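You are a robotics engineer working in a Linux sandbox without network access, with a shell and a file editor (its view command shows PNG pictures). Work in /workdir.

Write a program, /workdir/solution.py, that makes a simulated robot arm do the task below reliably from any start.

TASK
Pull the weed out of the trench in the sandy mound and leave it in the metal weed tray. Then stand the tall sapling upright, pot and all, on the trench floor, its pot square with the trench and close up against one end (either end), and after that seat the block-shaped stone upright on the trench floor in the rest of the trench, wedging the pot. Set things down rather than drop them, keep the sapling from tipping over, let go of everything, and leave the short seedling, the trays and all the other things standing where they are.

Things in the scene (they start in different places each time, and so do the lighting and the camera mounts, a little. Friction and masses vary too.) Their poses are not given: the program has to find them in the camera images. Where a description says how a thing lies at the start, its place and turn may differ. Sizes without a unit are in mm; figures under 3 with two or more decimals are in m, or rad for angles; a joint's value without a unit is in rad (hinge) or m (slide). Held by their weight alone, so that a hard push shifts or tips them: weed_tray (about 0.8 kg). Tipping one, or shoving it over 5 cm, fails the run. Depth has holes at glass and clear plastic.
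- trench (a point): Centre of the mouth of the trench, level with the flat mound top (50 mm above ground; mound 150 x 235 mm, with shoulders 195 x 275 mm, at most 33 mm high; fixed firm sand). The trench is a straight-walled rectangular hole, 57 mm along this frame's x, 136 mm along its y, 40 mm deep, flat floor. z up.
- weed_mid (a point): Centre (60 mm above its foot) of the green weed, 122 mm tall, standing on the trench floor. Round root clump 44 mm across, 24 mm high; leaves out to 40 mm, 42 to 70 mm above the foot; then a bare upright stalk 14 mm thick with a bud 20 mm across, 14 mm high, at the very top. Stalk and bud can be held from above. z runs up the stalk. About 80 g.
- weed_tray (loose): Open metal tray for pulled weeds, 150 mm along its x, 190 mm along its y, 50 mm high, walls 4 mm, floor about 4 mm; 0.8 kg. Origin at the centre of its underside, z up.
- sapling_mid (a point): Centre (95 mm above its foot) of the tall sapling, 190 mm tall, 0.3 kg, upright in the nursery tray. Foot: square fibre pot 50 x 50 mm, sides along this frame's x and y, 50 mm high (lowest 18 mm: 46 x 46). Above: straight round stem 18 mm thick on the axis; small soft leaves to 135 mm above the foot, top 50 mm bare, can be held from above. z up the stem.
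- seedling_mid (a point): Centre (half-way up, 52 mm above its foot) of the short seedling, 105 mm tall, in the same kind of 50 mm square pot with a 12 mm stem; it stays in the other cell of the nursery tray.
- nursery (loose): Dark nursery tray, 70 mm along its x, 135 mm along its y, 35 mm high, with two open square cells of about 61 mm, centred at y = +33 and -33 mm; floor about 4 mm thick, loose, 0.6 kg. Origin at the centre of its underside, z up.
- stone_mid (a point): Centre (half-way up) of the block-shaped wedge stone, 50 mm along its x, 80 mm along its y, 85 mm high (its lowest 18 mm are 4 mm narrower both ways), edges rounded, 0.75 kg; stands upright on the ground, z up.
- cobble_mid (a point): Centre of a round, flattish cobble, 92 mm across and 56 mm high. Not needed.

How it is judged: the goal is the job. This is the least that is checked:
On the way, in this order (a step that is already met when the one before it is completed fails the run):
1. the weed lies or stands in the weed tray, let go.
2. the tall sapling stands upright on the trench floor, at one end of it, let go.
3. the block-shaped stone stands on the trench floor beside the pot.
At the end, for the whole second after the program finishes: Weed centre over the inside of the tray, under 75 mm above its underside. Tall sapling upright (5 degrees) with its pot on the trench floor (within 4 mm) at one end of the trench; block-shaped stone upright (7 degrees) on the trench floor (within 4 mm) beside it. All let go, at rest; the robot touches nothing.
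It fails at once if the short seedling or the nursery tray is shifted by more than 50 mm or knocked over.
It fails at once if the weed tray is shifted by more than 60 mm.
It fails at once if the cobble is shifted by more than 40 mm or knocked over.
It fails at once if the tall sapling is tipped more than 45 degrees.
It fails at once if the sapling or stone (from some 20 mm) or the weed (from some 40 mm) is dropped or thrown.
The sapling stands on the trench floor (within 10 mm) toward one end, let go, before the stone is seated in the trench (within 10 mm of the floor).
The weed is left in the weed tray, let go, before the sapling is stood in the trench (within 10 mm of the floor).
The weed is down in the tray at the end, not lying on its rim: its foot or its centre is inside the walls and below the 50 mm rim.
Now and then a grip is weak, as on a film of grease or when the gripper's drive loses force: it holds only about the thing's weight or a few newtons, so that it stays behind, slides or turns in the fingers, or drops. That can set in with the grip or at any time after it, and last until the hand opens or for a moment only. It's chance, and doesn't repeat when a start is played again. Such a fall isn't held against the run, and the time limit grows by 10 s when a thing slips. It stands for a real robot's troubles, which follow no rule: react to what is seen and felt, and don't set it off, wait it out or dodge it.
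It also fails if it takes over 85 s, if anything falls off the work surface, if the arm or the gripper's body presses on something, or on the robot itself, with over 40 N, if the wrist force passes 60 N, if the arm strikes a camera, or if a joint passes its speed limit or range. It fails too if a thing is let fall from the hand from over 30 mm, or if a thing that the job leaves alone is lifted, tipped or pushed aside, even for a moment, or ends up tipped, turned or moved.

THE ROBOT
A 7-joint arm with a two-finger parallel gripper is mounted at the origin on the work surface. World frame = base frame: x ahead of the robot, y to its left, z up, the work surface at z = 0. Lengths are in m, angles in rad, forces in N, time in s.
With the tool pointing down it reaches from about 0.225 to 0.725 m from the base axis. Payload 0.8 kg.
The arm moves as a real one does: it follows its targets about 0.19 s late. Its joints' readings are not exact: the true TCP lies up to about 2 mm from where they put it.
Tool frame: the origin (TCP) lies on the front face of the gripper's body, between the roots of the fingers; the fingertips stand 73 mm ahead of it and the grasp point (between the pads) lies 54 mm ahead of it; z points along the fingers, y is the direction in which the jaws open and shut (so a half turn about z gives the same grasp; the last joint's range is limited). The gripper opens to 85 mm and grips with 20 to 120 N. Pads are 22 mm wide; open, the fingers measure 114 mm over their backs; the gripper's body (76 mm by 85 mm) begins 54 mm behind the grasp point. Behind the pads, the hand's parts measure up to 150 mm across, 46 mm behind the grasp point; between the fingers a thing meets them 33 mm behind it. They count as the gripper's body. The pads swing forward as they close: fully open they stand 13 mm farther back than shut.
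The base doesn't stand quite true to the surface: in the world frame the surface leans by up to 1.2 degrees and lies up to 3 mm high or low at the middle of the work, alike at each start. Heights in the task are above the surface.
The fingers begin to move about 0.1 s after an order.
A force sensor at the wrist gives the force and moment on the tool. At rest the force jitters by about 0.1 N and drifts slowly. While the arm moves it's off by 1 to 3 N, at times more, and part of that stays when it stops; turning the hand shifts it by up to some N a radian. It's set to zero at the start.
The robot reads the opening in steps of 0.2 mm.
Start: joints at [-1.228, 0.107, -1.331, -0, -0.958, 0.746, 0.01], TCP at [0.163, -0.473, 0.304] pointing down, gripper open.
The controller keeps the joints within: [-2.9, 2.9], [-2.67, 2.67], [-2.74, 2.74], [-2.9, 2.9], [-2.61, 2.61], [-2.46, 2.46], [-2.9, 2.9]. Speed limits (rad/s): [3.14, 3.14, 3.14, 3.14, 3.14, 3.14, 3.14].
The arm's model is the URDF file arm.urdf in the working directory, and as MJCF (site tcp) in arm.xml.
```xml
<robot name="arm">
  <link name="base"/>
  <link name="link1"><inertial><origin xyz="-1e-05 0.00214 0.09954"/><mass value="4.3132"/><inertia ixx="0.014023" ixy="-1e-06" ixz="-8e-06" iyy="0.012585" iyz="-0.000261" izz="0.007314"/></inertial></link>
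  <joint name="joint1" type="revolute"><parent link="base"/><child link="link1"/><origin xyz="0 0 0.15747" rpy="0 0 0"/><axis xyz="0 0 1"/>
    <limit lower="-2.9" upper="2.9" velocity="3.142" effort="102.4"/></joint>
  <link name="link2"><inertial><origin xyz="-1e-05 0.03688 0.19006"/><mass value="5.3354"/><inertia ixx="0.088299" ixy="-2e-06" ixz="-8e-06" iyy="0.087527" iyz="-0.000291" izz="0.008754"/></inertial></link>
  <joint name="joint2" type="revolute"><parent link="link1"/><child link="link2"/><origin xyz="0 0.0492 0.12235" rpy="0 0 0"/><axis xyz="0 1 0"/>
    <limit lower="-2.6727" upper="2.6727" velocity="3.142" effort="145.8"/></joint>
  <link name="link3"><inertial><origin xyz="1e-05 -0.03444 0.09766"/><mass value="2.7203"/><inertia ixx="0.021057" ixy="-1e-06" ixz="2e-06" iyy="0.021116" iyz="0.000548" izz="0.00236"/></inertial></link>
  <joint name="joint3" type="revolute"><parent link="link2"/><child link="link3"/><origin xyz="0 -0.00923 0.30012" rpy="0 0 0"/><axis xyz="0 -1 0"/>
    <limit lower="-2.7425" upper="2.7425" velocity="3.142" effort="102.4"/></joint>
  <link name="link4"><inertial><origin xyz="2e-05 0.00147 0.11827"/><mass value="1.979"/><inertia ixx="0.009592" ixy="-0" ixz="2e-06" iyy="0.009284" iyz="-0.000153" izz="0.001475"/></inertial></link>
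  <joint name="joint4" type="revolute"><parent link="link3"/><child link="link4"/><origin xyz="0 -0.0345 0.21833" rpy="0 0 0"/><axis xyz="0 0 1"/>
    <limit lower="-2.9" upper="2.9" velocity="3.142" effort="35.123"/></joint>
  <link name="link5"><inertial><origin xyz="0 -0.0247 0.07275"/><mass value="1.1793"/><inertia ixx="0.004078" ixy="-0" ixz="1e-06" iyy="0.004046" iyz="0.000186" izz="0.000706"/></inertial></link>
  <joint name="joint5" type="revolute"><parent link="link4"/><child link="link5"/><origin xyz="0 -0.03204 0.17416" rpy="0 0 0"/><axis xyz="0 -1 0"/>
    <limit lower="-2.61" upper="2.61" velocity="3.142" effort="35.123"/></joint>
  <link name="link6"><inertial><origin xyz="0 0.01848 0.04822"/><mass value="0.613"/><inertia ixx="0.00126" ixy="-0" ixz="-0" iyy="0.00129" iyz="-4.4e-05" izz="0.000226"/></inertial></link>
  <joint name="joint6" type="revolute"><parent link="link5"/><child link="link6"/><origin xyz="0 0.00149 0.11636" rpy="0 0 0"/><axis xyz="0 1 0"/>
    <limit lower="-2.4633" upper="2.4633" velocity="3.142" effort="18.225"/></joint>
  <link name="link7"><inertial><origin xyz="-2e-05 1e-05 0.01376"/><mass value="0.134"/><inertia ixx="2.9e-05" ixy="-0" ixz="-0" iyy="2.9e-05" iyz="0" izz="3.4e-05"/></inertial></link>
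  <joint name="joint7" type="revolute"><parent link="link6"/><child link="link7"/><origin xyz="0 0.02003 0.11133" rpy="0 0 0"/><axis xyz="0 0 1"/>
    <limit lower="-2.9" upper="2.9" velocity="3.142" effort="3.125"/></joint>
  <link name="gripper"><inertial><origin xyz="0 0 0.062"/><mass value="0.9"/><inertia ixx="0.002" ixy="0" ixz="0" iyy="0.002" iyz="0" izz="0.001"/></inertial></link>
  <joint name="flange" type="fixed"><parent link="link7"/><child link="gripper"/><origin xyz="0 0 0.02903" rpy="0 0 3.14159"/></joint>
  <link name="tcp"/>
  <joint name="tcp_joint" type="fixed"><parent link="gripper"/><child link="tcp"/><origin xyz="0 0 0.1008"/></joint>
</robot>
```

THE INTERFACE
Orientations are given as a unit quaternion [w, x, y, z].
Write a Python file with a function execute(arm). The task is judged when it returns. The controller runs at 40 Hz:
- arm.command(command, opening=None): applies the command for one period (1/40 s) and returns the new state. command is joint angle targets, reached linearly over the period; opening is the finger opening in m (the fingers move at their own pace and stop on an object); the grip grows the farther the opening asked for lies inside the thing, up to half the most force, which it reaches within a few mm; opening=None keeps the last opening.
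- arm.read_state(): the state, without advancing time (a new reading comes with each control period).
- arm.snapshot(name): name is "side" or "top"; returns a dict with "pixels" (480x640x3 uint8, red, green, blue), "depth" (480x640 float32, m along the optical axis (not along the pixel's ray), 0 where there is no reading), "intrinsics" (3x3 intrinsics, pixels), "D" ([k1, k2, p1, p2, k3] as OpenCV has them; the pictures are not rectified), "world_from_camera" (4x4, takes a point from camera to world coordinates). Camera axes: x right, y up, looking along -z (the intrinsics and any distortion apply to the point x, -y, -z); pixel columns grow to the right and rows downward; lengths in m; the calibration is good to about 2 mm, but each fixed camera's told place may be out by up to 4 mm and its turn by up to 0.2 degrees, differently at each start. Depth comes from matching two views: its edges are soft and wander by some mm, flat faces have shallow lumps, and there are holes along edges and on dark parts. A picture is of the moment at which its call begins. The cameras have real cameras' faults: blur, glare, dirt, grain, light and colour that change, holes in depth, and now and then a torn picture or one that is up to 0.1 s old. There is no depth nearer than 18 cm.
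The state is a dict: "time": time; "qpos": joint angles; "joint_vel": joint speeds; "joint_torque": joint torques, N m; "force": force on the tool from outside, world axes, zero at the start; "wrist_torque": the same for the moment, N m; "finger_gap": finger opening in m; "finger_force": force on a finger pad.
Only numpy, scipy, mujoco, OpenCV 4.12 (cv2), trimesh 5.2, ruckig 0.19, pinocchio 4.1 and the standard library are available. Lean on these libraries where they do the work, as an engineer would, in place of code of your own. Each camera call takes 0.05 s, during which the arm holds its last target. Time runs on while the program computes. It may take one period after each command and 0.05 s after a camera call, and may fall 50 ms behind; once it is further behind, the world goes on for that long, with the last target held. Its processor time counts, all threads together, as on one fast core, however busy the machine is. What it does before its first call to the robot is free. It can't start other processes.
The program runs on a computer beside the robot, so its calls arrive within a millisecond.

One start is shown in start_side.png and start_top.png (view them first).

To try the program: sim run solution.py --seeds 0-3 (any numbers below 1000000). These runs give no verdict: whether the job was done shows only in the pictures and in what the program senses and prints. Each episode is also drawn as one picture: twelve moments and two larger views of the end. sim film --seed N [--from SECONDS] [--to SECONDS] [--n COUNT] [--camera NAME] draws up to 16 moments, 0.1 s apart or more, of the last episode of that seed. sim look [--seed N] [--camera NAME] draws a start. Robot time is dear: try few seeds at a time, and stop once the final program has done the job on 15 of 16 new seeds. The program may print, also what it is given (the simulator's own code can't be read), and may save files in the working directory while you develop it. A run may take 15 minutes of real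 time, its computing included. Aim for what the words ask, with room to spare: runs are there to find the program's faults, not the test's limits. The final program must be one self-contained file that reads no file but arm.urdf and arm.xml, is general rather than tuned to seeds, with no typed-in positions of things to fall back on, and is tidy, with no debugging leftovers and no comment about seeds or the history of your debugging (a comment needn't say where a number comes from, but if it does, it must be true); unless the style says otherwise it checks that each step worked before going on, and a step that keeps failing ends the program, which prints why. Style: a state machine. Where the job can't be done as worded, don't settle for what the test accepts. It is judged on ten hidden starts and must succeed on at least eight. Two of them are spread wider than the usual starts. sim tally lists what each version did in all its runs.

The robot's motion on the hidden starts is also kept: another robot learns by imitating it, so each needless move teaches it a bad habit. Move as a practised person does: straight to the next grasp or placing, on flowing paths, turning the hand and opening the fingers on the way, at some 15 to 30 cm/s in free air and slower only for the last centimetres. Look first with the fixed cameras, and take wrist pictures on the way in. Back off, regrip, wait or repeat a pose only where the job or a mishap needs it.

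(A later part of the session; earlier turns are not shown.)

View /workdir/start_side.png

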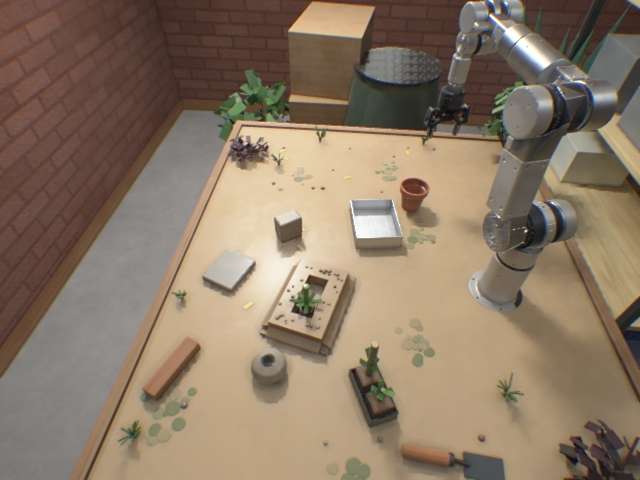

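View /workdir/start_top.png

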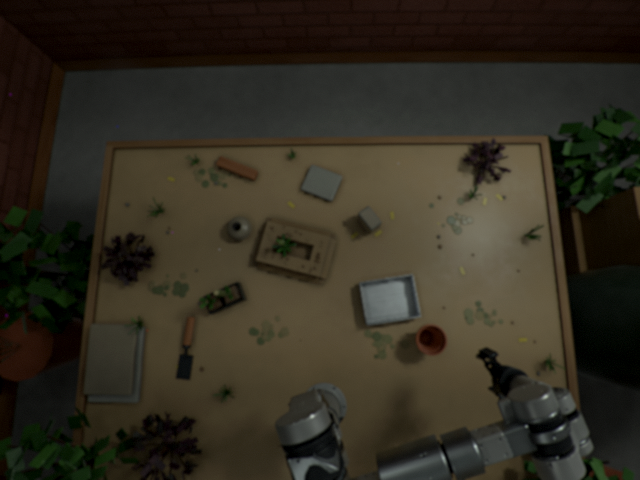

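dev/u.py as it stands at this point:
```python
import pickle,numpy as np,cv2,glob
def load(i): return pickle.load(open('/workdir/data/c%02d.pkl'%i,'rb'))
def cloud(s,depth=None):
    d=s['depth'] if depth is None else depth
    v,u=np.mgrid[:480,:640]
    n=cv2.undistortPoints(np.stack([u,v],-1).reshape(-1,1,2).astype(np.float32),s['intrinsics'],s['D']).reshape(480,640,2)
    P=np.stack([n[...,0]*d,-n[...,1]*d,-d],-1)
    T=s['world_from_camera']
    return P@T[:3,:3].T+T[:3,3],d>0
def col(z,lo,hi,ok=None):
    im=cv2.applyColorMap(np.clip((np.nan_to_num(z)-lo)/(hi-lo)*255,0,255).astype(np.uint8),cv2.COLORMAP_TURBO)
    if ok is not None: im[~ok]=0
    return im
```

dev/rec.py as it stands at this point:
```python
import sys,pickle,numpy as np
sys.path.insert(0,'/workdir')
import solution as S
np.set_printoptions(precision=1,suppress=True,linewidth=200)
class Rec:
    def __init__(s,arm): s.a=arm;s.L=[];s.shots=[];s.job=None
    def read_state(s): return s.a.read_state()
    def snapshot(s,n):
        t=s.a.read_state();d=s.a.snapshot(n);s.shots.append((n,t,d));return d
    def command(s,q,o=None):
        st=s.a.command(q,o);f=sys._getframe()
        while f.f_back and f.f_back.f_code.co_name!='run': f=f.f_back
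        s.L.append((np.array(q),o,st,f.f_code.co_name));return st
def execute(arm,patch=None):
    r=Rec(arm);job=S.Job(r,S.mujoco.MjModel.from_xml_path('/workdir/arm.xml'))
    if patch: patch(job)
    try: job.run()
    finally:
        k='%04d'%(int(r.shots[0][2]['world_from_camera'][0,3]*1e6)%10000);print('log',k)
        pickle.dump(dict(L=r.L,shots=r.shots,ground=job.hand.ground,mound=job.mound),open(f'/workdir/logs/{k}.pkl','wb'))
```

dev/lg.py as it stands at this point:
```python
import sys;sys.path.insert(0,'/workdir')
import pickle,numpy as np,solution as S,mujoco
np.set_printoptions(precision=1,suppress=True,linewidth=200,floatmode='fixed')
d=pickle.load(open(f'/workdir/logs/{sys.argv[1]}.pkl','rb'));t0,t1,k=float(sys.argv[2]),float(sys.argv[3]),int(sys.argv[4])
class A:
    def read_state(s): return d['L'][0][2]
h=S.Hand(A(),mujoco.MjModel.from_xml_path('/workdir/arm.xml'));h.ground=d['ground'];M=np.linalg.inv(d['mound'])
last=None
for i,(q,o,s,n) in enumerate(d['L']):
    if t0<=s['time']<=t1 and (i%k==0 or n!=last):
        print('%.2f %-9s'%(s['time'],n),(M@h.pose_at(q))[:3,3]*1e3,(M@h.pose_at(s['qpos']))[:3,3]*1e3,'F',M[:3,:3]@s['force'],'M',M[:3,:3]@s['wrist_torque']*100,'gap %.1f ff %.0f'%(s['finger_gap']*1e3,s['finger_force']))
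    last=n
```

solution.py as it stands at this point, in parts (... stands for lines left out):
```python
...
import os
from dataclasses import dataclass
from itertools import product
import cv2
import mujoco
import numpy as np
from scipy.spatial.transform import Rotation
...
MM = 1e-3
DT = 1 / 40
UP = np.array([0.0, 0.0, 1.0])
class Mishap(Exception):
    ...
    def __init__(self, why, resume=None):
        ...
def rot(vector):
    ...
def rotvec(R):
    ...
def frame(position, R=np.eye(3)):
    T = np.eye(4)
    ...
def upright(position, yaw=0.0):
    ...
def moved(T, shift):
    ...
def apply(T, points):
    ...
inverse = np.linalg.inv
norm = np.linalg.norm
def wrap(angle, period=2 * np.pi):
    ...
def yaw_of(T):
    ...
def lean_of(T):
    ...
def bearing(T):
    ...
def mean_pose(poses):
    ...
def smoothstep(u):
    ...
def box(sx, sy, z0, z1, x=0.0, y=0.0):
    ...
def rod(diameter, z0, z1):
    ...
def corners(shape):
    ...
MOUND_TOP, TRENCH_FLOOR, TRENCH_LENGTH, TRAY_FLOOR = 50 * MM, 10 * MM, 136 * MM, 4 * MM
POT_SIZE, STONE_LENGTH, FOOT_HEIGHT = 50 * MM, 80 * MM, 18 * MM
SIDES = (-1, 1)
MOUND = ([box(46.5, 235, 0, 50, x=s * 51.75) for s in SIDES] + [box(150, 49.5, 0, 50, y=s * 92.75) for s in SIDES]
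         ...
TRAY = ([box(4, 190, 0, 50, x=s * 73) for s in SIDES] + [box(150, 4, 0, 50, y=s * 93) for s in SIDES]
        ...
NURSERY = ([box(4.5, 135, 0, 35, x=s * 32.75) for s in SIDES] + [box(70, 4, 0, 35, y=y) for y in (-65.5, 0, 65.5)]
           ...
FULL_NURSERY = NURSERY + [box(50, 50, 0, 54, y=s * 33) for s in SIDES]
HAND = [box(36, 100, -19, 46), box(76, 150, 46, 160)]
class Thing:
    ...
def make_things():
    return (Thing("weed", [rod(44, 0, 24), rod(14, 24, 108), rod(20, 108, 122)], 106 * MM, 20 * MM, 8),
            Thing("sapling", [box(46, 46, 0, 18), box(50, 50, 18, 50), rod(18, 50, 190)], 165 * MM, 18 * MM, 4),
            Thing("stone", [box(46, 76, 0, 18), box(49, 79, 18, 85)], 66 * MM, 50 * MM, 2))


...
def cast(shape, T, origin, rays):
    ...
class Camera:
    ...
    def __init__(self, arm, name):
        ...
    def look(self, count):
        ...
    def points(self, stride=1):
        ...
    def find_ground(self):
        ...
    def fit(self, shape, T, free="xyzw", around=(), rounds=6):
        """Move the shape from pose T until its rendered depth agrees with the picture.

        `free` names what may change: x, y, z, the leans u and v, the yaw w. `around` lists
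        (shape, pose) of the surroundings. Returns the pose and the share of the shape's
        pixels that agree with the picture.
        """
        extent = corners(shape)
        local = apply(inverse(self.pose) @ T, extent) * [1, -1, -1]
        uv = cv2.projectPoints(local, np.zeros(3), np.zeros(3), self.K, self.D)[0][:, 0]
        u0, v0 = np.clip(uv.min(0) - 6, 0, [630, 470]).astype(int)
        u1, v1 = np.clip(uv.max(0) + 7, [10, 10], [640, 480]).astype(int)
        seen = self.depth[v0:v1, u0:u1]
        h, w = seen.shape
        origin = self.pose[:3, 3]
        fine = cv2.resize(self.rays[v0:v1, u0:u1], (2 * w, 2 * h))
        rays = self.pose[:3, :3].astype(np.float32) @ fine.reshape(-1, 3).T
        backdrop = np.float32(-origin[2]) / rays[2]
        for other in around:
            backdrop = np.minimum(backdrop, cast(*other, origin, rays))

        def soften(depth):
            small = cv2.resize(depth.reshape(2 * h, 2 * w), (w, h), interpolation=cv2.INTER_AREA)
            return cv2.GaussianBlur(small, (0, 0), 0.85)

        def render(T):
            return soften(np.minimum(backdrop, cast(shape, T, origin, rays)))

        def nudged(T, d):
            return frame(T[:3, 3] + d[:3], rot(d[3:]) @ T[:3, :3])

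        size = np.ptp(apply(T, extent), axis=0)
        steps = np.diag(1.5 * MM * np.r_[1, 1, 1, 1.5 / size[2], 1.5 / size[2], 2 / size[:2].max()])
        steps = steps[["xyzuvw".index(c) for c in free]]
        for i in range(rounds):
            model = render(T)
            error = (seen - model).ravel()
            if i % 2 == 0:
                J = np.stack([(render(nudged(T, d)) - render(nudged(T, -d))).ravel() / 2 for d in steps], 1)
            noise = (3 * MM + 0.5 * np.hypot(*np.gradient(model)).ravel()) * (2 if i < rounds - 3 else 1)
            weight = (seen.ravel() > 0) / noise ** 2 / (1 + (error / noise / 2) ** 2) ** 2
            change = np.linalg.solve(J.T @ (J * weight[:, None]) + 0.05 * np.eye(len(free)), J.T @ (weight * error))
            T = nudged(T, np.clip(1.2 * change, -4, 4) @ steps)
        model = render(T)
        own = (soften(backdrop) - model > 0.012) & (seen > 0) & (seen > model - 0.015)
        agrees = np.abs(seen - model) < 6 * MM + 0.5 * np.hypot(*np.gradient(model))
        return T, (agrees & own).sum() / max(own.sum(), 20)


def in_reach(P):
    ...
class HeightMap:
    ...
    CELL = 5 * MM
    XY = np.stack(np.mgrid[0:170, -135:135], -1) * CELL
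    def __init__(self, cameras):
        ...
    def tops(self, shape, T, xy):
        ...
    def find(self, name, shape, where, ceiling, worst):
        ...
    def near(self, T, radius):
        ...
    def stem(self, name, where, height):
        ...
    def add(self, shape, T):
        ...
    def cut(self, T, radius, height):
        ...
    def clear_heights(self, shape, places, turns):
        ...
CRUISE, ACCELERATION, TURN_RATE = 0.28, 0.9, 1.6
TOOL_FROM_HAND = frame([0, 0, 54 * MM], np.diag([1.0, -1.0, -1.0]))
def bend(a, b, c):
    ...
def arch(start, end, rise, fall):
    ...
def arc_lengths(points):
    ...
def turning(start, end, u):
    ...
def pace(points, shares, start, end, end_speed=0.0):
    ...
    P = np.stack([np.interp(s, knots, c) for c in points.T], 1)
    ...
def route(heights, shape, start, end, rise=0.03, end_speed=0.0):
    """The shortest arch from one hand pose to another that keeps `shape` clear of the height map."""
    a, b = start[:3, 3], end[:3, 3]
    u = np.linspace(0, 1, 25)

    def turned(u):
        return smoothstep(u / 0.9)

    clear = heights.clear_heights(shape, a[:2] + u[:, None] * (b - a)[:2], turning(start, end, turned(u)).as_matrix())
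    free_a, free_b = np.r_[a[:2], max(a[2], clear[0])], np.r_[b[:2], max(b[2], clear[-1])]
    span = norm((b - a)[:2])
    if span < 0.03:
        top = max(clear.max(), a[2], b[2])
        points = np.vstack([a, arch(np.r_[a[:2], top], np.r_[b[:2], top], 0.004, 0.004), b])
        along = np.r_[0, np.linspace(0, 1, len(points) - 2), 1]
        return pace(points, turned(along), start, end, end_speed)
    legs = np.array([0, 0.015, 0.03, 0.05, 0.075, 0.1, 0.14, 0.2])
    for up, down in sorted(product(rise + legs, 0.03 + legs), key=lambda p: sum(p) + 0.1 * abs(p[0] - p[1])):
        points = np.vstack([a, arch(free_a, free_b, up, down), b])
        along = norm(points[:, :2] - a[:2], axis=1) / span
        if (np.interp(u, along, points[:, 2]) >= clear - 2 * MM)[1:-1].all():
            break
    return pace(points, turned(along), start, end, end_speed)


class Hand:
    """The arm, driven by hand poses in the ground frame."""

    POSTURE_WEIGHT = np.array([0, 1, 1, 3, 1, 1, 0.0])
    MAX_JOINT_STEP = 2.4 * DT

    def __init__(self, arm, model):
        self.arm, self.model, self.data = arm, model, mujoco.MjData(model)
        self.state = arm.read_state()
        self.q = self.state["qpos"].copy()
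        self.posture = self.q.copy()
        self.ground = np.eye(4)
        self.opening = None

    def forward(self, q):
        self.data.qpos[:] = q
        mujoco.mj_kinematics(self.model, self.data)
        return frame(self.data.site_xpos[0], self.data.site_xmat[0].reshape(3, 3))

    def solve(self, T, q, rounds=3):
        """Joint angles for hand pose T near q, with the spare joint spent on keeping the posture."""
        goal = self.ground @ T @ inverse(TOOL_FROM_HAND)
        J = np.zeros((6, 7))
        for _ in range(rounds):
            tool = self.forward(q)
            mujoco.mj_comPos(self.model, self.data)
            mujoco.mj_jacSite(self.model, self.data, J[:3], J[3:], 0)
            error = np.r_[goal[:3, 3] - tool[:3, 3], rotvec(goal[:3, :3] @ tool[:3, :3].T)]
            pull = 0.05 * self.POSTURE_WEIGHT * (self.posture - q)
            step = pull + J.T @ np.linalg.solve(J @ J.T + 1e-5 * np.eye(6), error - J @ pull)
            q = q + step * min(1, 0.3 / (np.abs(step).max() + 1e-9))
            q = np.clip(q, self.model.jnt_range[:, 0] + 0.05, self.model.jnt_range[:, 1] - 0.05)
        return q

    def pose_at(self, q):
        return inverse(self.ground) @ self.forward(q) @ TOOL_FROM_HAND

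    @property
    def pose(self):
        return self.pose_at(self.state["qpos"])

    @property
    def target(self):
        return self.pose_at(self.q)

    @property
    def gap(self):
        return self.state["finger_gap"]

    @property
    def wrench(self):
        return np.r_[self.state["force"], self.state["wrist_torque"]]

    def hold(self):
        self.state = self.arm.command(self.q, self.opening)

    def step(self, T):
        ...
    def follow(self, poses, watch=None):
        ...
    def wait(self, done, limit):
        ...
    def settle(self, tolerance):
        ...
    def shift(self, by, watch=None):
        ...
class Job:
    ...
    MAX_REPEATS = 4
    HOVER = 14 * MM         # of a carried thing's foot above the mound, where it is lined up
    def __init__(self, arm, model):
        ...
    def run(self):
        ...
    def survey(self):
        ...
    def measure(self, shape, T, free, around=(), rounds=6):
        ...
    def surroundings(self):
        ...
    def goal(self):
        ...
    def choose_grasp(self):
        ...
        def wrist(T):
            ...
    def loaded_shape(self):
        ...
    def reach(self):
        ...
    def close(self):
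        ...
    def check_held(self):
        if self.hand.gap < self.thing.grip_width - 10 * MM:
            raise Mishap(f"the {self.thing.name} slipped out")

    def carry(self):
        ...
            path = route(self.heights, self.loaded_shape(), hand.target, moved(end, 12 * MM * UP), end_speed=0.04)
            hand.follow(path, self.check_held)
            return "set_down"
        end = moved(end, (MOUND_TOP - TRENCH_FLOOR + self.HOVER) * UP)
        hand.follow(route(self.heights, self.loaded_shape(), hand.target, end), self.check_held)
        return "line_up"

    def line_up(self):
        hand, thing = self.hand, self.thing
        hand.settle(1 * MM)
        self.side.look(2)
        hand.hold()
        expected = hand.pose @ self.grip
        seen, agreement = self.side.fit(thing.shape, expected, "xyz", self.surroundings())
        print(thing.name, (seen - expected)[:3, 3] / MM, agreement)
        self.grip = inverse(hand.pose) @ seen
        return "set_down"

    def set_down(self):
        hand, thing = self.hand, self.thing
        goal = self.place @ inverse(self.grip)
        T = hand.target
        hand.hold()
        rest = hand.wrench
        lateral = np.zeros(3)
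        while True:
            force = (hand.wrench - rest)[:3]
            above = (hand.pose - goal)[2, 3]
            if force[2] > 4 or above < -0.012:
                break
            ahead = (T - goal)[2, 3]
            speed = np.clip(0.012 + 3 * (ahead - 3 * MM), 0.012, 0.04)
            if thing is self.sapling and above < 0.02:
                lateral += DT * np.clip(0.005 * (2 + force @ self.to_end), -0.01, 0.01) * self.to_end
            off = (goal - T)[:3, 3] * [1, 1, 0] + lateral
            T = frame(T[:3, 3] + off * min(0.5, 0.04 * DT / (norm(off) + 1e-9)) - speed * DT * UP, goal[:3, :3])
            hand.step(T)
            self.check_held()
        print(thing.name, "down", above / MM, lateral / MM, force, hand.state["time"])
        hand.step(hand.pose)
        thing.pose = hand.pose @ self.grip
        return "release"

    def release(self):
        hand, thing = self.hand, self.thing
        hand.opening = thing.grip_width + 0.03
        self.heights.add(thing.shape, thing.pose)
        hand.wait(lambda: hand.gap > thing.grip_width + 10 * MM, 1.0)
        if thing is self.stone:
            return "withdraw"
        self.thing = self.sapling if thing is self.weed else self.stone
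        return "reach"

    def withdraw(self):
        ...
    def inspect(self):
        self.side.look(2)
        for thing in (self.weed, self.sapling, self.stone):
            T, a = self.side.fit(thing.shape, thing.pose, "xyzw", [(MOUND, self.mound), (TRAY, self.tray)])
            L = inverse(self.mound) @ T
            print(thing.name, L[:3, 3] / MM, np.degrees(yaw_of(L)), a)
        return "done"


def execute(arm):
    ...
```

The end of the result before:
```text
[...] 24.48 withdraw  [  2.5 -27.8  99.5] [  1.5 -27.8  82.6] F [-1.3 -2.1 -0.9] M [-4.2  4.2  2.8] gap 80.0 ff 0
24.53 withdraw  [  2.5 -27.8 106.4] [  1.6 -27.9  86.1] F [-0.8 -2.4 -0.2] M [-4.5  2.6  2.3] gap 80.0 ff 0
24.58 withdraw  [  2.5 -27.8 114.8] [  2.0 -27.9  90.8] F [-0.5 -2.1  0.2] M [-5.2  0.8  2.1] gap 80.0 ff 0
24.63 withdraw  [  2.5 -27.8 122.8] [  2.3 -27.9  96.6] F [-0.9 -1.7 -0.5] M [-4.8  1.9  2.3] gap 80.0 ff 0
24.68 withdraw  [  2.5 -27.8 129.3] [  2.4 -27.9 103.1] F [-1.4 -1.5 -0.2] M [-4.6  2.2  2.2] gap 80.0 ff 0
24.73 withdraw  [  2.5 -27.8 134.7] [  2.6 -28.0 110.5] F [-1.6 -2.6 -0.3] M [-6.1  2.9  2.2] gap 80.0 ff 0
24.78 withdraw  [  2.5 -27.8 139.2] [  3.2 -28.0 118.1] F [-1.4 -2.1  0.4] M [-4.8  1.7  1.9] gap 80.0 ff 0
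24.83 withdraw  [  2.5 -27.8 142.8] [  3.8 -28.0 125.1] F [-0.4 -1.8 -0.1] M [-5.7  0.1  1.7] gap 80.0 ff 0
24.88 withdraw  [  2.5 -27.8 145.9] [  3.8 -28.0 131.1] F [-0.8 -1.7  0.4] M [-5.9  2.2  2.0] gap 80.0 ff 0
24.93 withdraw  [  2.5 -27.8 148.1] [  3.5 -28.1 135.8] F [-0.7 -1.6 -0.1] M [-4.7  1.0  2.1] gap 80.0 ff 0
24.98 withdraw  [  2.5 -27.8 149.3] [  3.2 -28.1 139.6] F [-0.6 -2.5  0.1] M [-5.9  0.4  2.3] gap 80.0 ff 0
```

```bash
cd /workdir; cat > dev/z.py <<'E'
import sys;sys.path.insert(0,'/workdir')
from u import *
import solution as S
rows=[]
for k in sys.argv[1:]:
    d=pickle.load(open(f'/workdir/logs/{k}.pkl','rb'));ims=[]
    sh=[x[2] for x in d['shots'] if x[0]=='side']
    T=d['ground']@d['mound']
    for s in (sh[4],sh[-3],sh[-1]):
        c=S.apply(np.linalg.inv(s['world_from_camera'])@T,np.array([[0,0,.09]]))*[1,-1,-1]
        u,v=cv2.projectPoints(c,np.zeros(3),np.zeros(3),s['intrinsics'],s['D'])[0][0,0].astype(int)
        ims.append(cv2.resize(s['pixels'][v-50:v+50,u-40:u+40,::-1],None,fx=5,fy=5,interpolation=cv2.INTER_CUBIC))
    P,ok=cloud(s);P=S.apply(np.linalg.inv(T),P[ok]);P=P[abs(P[:,0])<.024]
    im=np.zeros((500,600,3),np.uint8)
    for y in(-.068,.068,0):cv2.line(im,(int(300+y*2500),0),(int(300+y*2500),499),(0,0,150))
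    for z in(.01,.05,.06,.095):cv2.line(im,(0,int(490-z*2500)),(599,int(490-z*2500)),(0,0,150))
    for p in P: cv2.circle(im,(int(300+p[1]*2500),int(490-p[2]*2500)),1,(255,255,255))
    rows.append(np.hstack(ims+[im]))
cv2.imwrite('dev/o.png',np.vstack(rows))
E
python dev/z.py 3632 9991
```

View /workdir/dev/o.png

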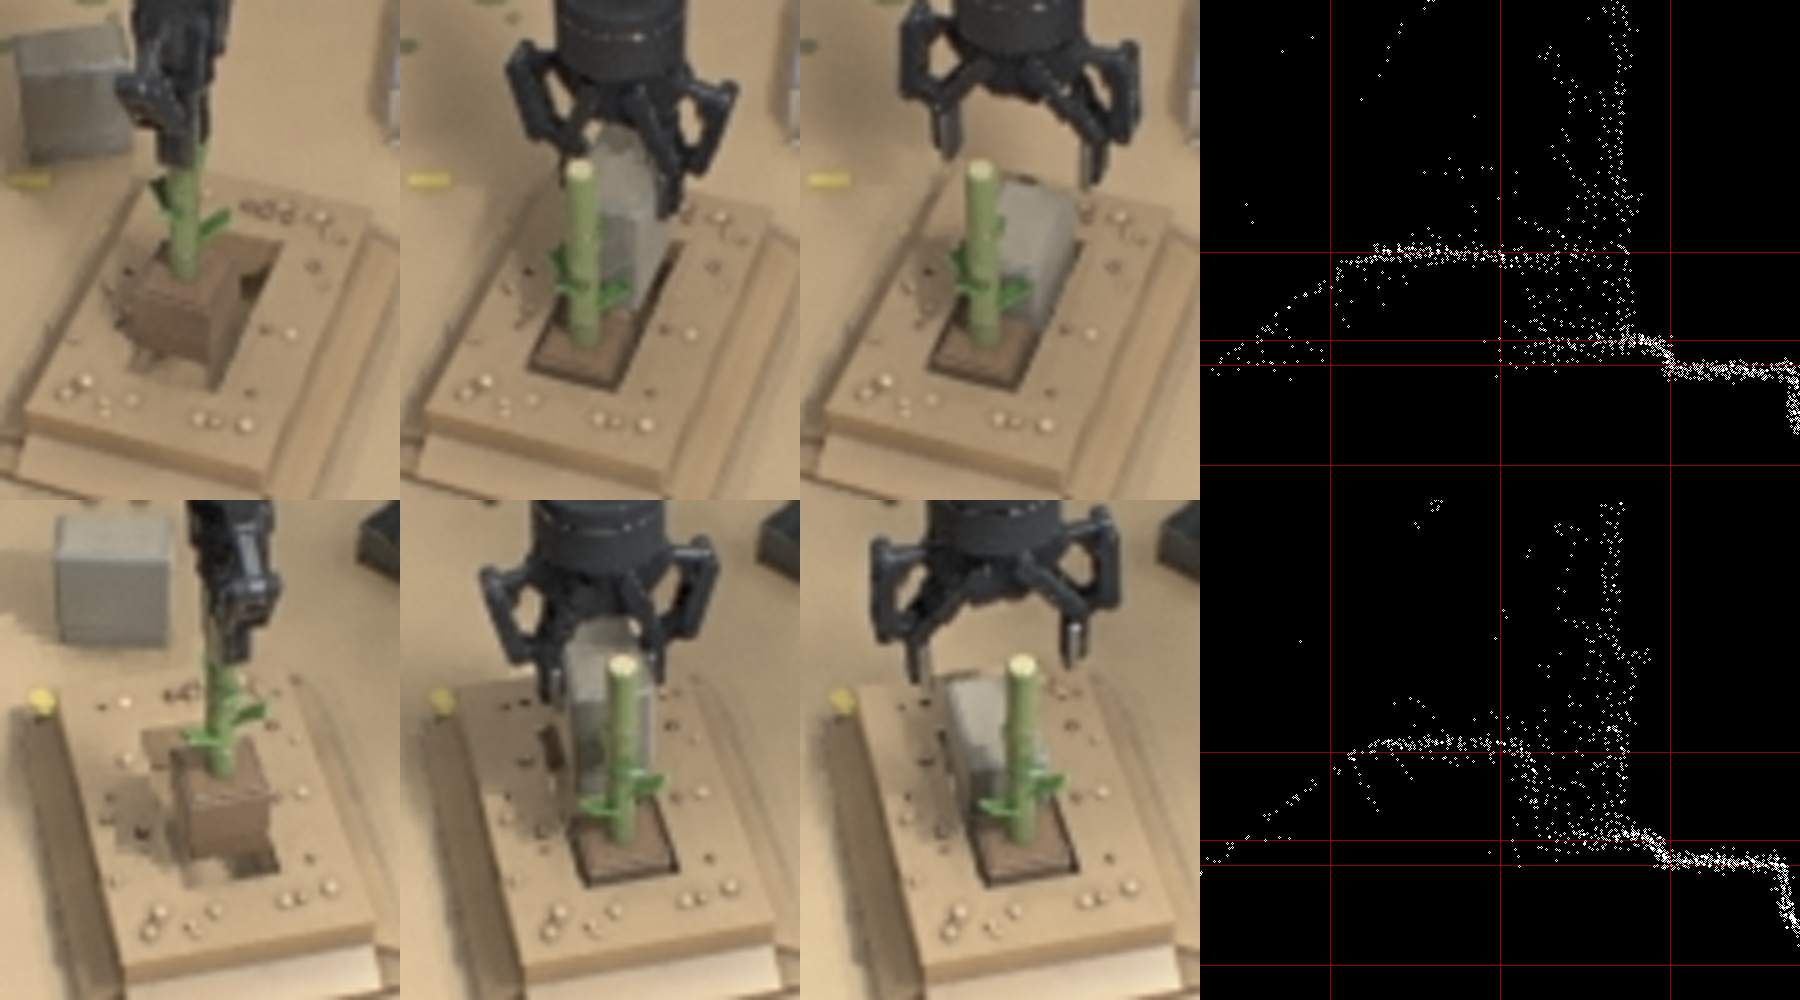

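```bash
cd /workdir; python - <<'E'
s=open('solution.py').read()
s=s.replace('''        size = np.ptp(apply(T, extent), axis=0)
''','''        def usable(model):
            """Pixels with a reading that is not smeared by something in front of the shape."""
            in_front = (seen > 0) & (seen < cv2.erode(model, np.ones((9, 9))) - 0.02)
            in_front |= (behind < model + 2 * MM) & (behind < cv2.erode(np.where(behind - model > 0.012, model, 9), np.ones((5, 5))) - 0.02) & (cv2.erode(np.where(behind - model > 0.012, model, 9), np.ones((5, 5))) < 9)
            return (seen > 0) & (cv2.dilate(in_front.astype(np.uint8), np.ones((DIL, DIL))) == 0)

        behind = soften(backdrop)
        size = np.ptp(apply(T, extent), axis=0)
''')
s=s.replace("weight = (seen.ravel() > 0) /","weight = usable(model).ravel() /")
s=s.replace("MM = 1e-3\n","MM = 1e-3\nDIL=5\n")
open('dev/sdbg.py','w').write(s)
E
cat > dev/replay.py <<'E'
import sys;sys.path.insert(0,'/workdir')
from u import *
import mujoco
np.set_printoptions(precision=1,suppress=True,linewidth=200,floatmode='fixed')
model=mujoco.MjModel.from_xml_path('/workdir/arm.xml')
class Arm:
    def __init__(s,d): s.d=d;s.k=0
    def read_state(s): return s.d['L'][0][2]
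    def snapshot(s,n): s.k+=1;assert s.d['shots'][s.k-1][0]==n;return s.d['shots'][s.k-1][2]
    def command(s,q,o=None): return s.read_state()
def start(S,k):
    d=pickle.load(open(f'/workdir/logs/{k}.pkl','rb'));a=Arm(d);j=S.Job(a,model);j.survey();return d,a,j
E
cat > dev/t4.py <<'E'
from replay import *
import sdbg as S
for k in sys.argv[1:]:
  for S.DIL in(1,3,5):
    d,a,j=start(S,k);M=S.inverse(j.mound);out=[]
    sg=np.sign(j.to_end@j.mound[:3,1])
    sap=S.moved(j.mound,j.to_end*.043+.01*S.UP)
    for th,ar in((j.sapling,[]),(j.stone,[(j.sapling.shape,sap)])):
        j.side.look(2);H=j.hand.pose_at(d['shots'][a.k-1][1]['qpos'])
        E=S.frame(H[:3,3]-th.grip_height*S.UP,j.mound[:3,:3])
        T,ag=j.side.fit(th.shape,E,'xyz',[(S.MOUND,j.mound)]+ar);out+=[(M@(T-E))[:3,3]*1e3,round(ag,2)]
    j.side.look(2)
    T,ag=j.side.fit(j.stone.shape,S.moved(j.mound,-j.to_end*.025+.01*S.UP),'xyz',[(S.MOUND,j.mound)]+ar)
    print(k,S.DIL,*out,(M@T)[:3,3]*1e3,round(ag,2))
E
python dev/t4.py 3632 9991; python dev/lg.py 9991 24.3 24.4 2
```

```text
3632 1 [-0.6 -0.7 -0.4] 0.96 [-2.1  3.6 -1.2] 0.92 [  0.4 -22.0  11.8] 0.94
3632 3 [-0.5 -0.7 -0.5] 0.96 [-2.0  3.8 -1.4] 0.92 [  0.4 -21.9  11.9] 0.94
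3632 5 [-0.4 -0.7 -0.4] 0.97 [-1.8  4.3 -1.6] 0.92 [  0.4 -21.9  11.9] 0.94
9991 1 [0.8 1.7 1.3] 0.96 [-3.2 -0.6 -0.0] 0.95 [  0.8 -20.9  11.3] 0.95
9991 3 [0.7 1.6 1.2] 0.97 [-3.3 -0.5 -0.2] 0.94 [  0.8 -20.9  11.4] 0.95
9991 5 [0.5 1.7 1.3] 0.97 [-3.3 -0.6 -0.4] 0.94 [  0.8 -20.7  11.4] 0.96
24.34 set_down  [  3.4 -23.9  77.0] [  3.4 -23.9  77.0] F [-1.3  0.6 -0.9] M [12.1 15.8 -0.3] gap 49.4 ff 66
24.37 release   [  3.4 -23.9  77.0] [  3.4 -23.9  77.0] F [-1.5  0.8  0.0] M [14.3 23.9 -0.7] gap 49.4 ff 66
24.39 release   [  3.4 -23.9  77.0] [  3.4 -23.9  77.0] F [-1.9  0.9  0.3] M [16.1 26.8 -0.4] gap 49.4 ff 66
```

```bash
cd /workdir; cat > dev/t5.py <<'E'
from replay import *
import sdbg as S, fake
from sdbg import box
S.DIL=3
J=[]
for i in range(12):
    j=S.Job(fake.Arm(load(i)),model);j.survey();J.append(j)
def shape(c): return [box(46,76,0,18),box(50,80-2*c,18,85-c),box(50-2*c,80,18,85-c),box(50-2*c,80-2*c,18,85)]
for c in(0,2,3,4,5,6,8):
    sh=shape(c);R=[[cam.fit(sh,j.stone.pose,'xyzw') for cam in j.cameras] for j in J]
    D=np.array([np.r_[(r[0][0]-r[1][0])[:3,3]*1e3,np.degrees(S.yaw_of(r[0][0])-S.yaw_of(r[1][0])),r[0][0][2,3]*1e3,r[1][0][2,3]*1e3,r[0][1]*1000,r[1][1]*1000] for r in R])
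    o=[]
    for k in('3632','9991'):
        d,a,j=start(S,k);a.k=len(d['shots'])-2;j.side.look(2);sap=S.moved(j.mound,j.to_end*.043+.01*S.UP)
        T,ag=j.side.fit(sh,S.moved(j.mound,-j.to_end*.025+.01*S.UP),'xyz',[(S.MOUND,j.mound),(j.sapling.shape,sap)]);o.append((S.inverse(j.mound)@T)[:3,3]*1e3)
    print(c,D.mean(0),D.std(0)[:4],*o)
E
python dev/t5.py
```

```text
0 [ -0.17   0.17  -0.83  -0.12  -0.35   0.49 942.50 949.26] [1.11 1.35 1.62 2.13] [  0.87 -21.76  11.79] [  0.36 -20.69  11.19]
2 [ -0.19   0.14  -0.39  -0.24   0.28   0.66 966.58 975.15] [1.08 1.37 1.47 1.86] [  0.86 -22.93  12.02] [  0.38 -22.05  11.48]
3 [ -0.22   0.20  -0.26  -0.21   0.63   0.89 974.69 984.46] [1.07 1.32 1.50 1.90] [  0.76 -23.27  12.22] [  0.40 -22.57  11.74]
4 [ -0.23   0.25  -0.10  -0.29   1.03   1.13 980.77 989.02] [1.00 1.28 1.49 2.00] [  0.61 -23.71  12.42] [  0.43 -22.66  12.12]
5 [ -0.29   0.35   0.08  -0.40   1.53   1.45 984.06 992.18] [0.97 1.22 1.50 2.23] [  0.48 -24.22  12.77] [  0.53 -22.87  12.54]
6 [ -0.30   0.45   0.32  -0.23   2.11   1.79 986.28 991.70] [1.06 1.17 1.48 2.12] [  0.35 -24.50  13.15] [  0.67 -22.71  13.07]
8 [ -0.32   0.82   0.77  -0.31   3.45   2.68 974.82 983.54] [1.20 1.21 1.53 2.64] [  0.11 -24.52  14.18] [  0.95 -21.86  14.40]
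```

```bash
cd /workdir; python - <<'E'
s=open('solution.py').read()
s=s.replace('''        size = np.ptp(apply(T, extent), axis=0)
''','''        def usable(model):
            """Pixels with a reading that is not smeared by something in front of the shape."""
            in_front = (seen > 0) & (seen < cv2.erode(model, np.ones((9, 9))) - 0.02)
            return (seen > 0) & (cv2.dilate(in_front.astype(np.uint8), np.ones((3, 3))) == 0)

        size = np.ptp(apply(T, extent), axis=0)
''')
s=s.replace("weight = (seen.ravel() > 0) /","weight = usable(model).ravel() /")
s=s.replace('''            Thing("stone", [box(46, 76, 0, 18), box(49, 79, 18, 85)], 66 * MM, 50 * MM, 2))''','''            Thing("stone", [box(46, 76, 0, 18), box(50, 73, 18, 81), box(43, 80, 18, 81), box(43, 73, 18, 84.5)],
                  66 * MM, 50 * MM, 2))''')
a=s.index("    def line_up(");b=s.index("    def release(")
s=s[:a]+'''    def line_up(self):
        """Measure the held thing against the trench, in one camera, so that the camera's own error drops out."""
        hand, thing = self.hand, self.thing
        hand.wait(lambda: hand.speed < 0.02, 0.6)
        before = hand.pose
        self.side.look(2)
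        hand.hold()
        at = mean_pose([before, hand.pose])
        expected = at @ self.grip
        seen, agreement = self.side.fit(thing.shape, expected, "xyz", self.surroundings())
        print(thing.name, (seen - expected)[:3, 3] / MM, agreement)
        self.grip = inverse(at) @ seen
        return "set_down"

    def set_down(self):
        """Lower the thing until it is felt to stand; in the trench, also press it lightly toward the sapling's end."""
        hand, thing = self.hand, self.thing
        goal = self.place @ inverse(self.grip)
        T, rest = hand.target, hand.wrench(6)
        speed = 0.04 if thing is self.weed else 0.0
        slide, press, side_push = 0.0, 0.0, 0.0
        while True:
            force = (hand.wrench(2) - rest)[:3]
            above = (hand.pose - goal)[2, 3]
            if force[2] > 4.5 or above < -0.012:
                break
            ahead = (T - goal)[2, 3]
            speed = min(speed + 0.2 * DT, np.clip(0.018 + 4 * (ahead - 2 * MM), 0.018, 0.05))
            if thing is not self.weed and above < 0.021:
                press = -force @ self.to_end
                slide += DT * np.clip(0.008 * (2.5 - press), -0.012, 0.012)
            off = (goal - T)[:3, 3] * [1, 1, 0] + slide * self.to_end
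            T = frame(T[:3, 3] + off * min(0.5, 0.04 * DT / (norm(off) + 1e-9)) - speed * DT * UP, goal[:3, :3])
            hand.step(T)
            self.check_held()
        print(thing.name, "down %.1f slid %.1f press %.1f" % (above / MM, (hand.pose - goal)[:3, 3] @ self.to_end / MM, press), force, hand.state["time"])
        hand.step(hand.pose)
        thing.pose = hand.pose @ self.grip
        return "release"

'''+s[b:]
s=s.replace('''    @property
    def wrench(self):
        return np.r_[self.state["force"], self.state["wrist_torque"]]

    def hold(self):
        self.state = self.arm.command(self.q, self.opening)
''','''    @property
    def speed(self):
        return norm((self.pose_at(self.state["qpos"] + DT * self.state["joint_vel"]) - self.pose)[:3, 3]) / DT

    def wrench(self, count):
        """Force and moment on the tool, averaged over the last readings."""
        return np.mean(list(self.wrenches)[-count:], 0)

    def hold(self):
        self.state = self.arm.command(self.q, self.opening)
        self.wrenches.append(np.r_[self.state["force"], self.state["wrist_torque"]])
''').replace("        self.opening = None\n","        self.opening = None\n        self.wrenches = deque(maxlen=8)\n").replace("import os\n","from collections import deque\n")
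s=s.replace('''[(MOUND, self.mound), (TRAY, self.tray)])
            L''','''[(MOUND, self.mound), (TRAY, self.tray)] + [(self.sapling.shape, self.sapling.pose)] * (thing is self.stone))
            L''')
s=s.replace('''            raise Mishap(f"the {self.thing.name} slipped out")''','''            self.hand.wait(lambda: False, 1.5);self.side.look(3);self.top.look(3)
            raise Mishap(f"the {self.thing.name} slipped out")''')
open('solution.py','w').write(s)
E
time sim run dev/rec.py --seeds 2-9 | grep -v drawn
```

```text
seed 2: ran (25.72 s, 0.64 s of it while the program computed)
  peaks (forces smoothed over 0.04 s; joint_speed as a share of its limit): {'wrist_N': 9.53, 'joint_speed': 0.41}
  printed:
    weed down 0.4 slid -0.4 press 0.0 [-0.2  0.2  4.9] 7.9417
    sapling [-1.6  2.4  0.2] 0.9361702127659575
    sapling down 0.1 slid 5.1 press 1.7 [-0.7 -1.9  5.4] 16.5667
    stone [-1.6 -0.   1.6] 0.9104991394148021
    stone down 1.6 slid 4.4 press 0.7 [-1.2 -1.   5.2] 23.1167
    weed [-178.1 -366.3    7.6] -62.05488084189779 0.8436018957345972
    sapling [ 1.3 42.4 11. ] 4.114141228052868 0.9936575052854123
    stone [  2.9 -17.3  11.8] -4.821289970222265 0.9478957915831663
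    Job done in 24.3 s
    log 4546
seed 3: ran (26.23 s, 0.58 s of it while the program computed)
  peaks (forces smoothed over 0.04 s; joint_speed as a share of its limit): {'wrist_N': 11.18, 'joint_speed': 0.33}
  printed:
    weed down -1.2 slid 1.0 press 0.0 [-0.4  0.7  5.9] 7.3583
    sapling [-1.5  0.4  0.9] 0.9517102615694165
    sapling down -0.2 slid 3.6 press 1.3 [0.5 1.5 6.2] 15.6833
    stone [-1.2  0.4  2.7] 0.9728813559322034
    stone down 1.4 slid 3.7 press 1.7 [-1.1  2.3  6.1] 23.6333
    weed [-238.7 -304.6    3.9] -28.515825620219513 0.9042553191489362
    sapling [  0.  -39.4  11.9] -84.60753876932682 0.875
    stone [ 0.3 22.7 11.5] -1.1240981068580504 0.9874776386404294
    Job done in 24.8 s
    log 0978
seed 4: ran (26.98 s, 0.63 s of it while the program computed)
  peaks (forces smoothed over 0.04 s; joint_speed as a share of its limit): {'wrist_N': 8.69, 'joint_speed': 0.35}
  printed:
    weed down -0.6 slid 0.9 press 0.0 [-0.6 -1.   4.7] 7.7083
    sapling [-0.3 -2.2  1.3] 0.9453978159126365
    sapling down 0.1 slid 4.4 press 1.3 [-1.4 -1.4  4.6] 17.2083
    stone [-1.3  1.8  2.8] 0.9568345323741008
    stone down 2.0 slid 2.7 press -0.4 [-0.5 -0.1  5.1] 24.3833
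    weed [-159.4  324.4    6. ] 16.509103993254325 0.7804878048780488
    sapling [ 0.2 42.6 11.5] 2.9923870068332605 0.9695740365111561
    stone [  1.  -18.3  12.1] -2.014879230152605 0.9661354581673307
    Job done in 25.6 s
    log 6596
seed 5: ran (25.72 s, 0.62 s of it while the program computed)
  peaks (forces smoothed over 0.04 s; joint_speed as a share of its limit): {'wrist_N': 9.58, 'joint_speed': 0.36}
  printed:
    weed down 0.2 slid -0.2 press 0.0 [-0.   0.9  4.6] 7.7917
    sapling [-0.6 -3.1 -6.4] 0.9637561779242174
    sapling down 1.0 slid 3.1 press 1.9 [-1.1 -2.3  4.8] 15.5667
    stone [ 0.5 -2.4  1.6] 0.93048128342246
    stone down 1.5 slid 1.4 press 5.2 [-2.  -5.8  5.4] 23.1167
    weed [-129.4 -387.4    7.2] -48.79092821258098 0.8364485981308412
    sapling [ 0.2 41.2 11.9] 0.5468327387434899 0.8985239852398524
    stone [  0.1 -23.1  10.8] -0.8317527337553363 0.9648760330578512
    Job done in 24.3 s
    log 1277
seed 6: ran (25.13 s, 0.73 s of it while the program computed)
  peaks (forces smoothed over 0.04 s; joint_speed as a share of its limit): {'wrist_N': 8.47, 'joint_speed': 0.45}
  printed:
    weed down 4.6 slid 0.3 press 0.0 [-0.7  1.6  5.9] 6.6833
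    sapling [-2.   1.8  2.3] 0.9229357798165138
    sapling down 1.5 slid 3.6 press 0.0 [-0.3 -0.3  5.4] 15.7583
    stone [-2.7  0.3  2.1] 0.9627791563275434
    stone down 2.5 slid 3.5 press 0.8 [-1.1 -1.   5.6] 22.4833
    weed [ -89.5 -280.6    7.6] -40.247341617441464 0.8484848484848485
    sapling [ 1.4 42.9 11.4] -91.18031623760032 0.9069212410501193
    stone [  1.8 -21.4  13.9] -1.5990067721428003 0.942652329749104
    Job done in 23.7 s
    log 5772
seed 7: ran (25.35 s, 0.68 s of it while the program computed)
  peaks (forces smoothed over 0.04 s; joint_speed as a share of its limit): {'wrist_N': 8.47, 'joint_speed': 0.41}
  printed:
    weed down 0.1 slid -0.0 press 0.0 [ 0.1 -0.4  6.4] 7.425
    sapling [-2.5 -0.3  1.7] 0.9399293286219081
    sapling down 1.6 slid 3.6 press -0.5 [0.1 0.3 5.9] 15.925
    stone [-1.  -1.9  3.9] 0.864693446088795
    stone down 3.9 slid 1.9 press 2.0 [-1.7 -2.6  7.1] 22.75
    weed [-237.7  385.1    2.7] 33.83026274235902 0.8488372093023255
    sapling [ 1.3 42.9 10.1] 88.80406266673941 0.9704545454545455
    stone [ -0.  -21.4  12.6] -1.4928789659177593 0.9476439790575916
    Job done in 23.9 s
    log 6659
seed 8: ran (25.7 s, 0.7 s of it while the program computed)
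  peaks (forces smoothed over 0.04 s; joint_speed as a share of its limit): {'wrist_N': 10.39, 'joint_speed': 0.51}
  printed:
    weed down -0.8 slid -0.1 press 0.0 [-0.2  0.9  4.7] 7.475
    sapling [ 0.5 -1.8  2.1] 0.9247135842880524
    sapling down 1.7 slid 3.5 press 0.4 [ 0.1 -0.   5.3] 15.9
    stone [-2.5 -1.1  0.8] 0.9481327800829875
    stone down 1.4 slid 4.0 press 0.7 [-0.5 -0.8  4.8] 23.1
    weed [-187.  -399.     6.4] -60.41578090601023 0.8737864077669902
    sapling [ 0.7 43.  11.6] 1.1750181725995426 0.9434343434343434
    stone [  0.6 -20.4  11.7] 1.005613396072969 0.9556213017751479
    Job done in 24.3 s
    log 8913
seed 9: ran (24.41 s, 0.66 s of it while the program computed)
  peaks (forces smoothed over 0.04 s; joint_speed as a share of its limit): {'wrist_N': 8.95, 'joint_speed': 0.48}
  printed:
    weed down 0.3 slid 0.7 press 0.0 [-0.2  0.8  4.8] 7.7083
    sapling [1.  0.2 1.6] 0.9403846153846154
    sapling down 2.0 slid 3.0 press -0.3 [-0.1 -0.5  4.9] 15.2083
    stone [0.1 1.8 1.7] 0.9870967741935484
    stone down 2.0 slid 2.1 press 3.8 [-2.1  4.2  6.4] 21.8083
    weed [-168.1 -332.4    6.8] -35.94304707038377 0.8697674418604651
    sapling [  0.3 -37.3  12.3] 4.690384581361765 0.9090909090909091
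    stone [ 0.1 23.3 11.3] 0.22662169914324476 0.9730586370839936
    Job done in 23.0 s
    log 6225
8 run

real	1m14.045s
user	0m0.032s
sys	0m0.014s
```

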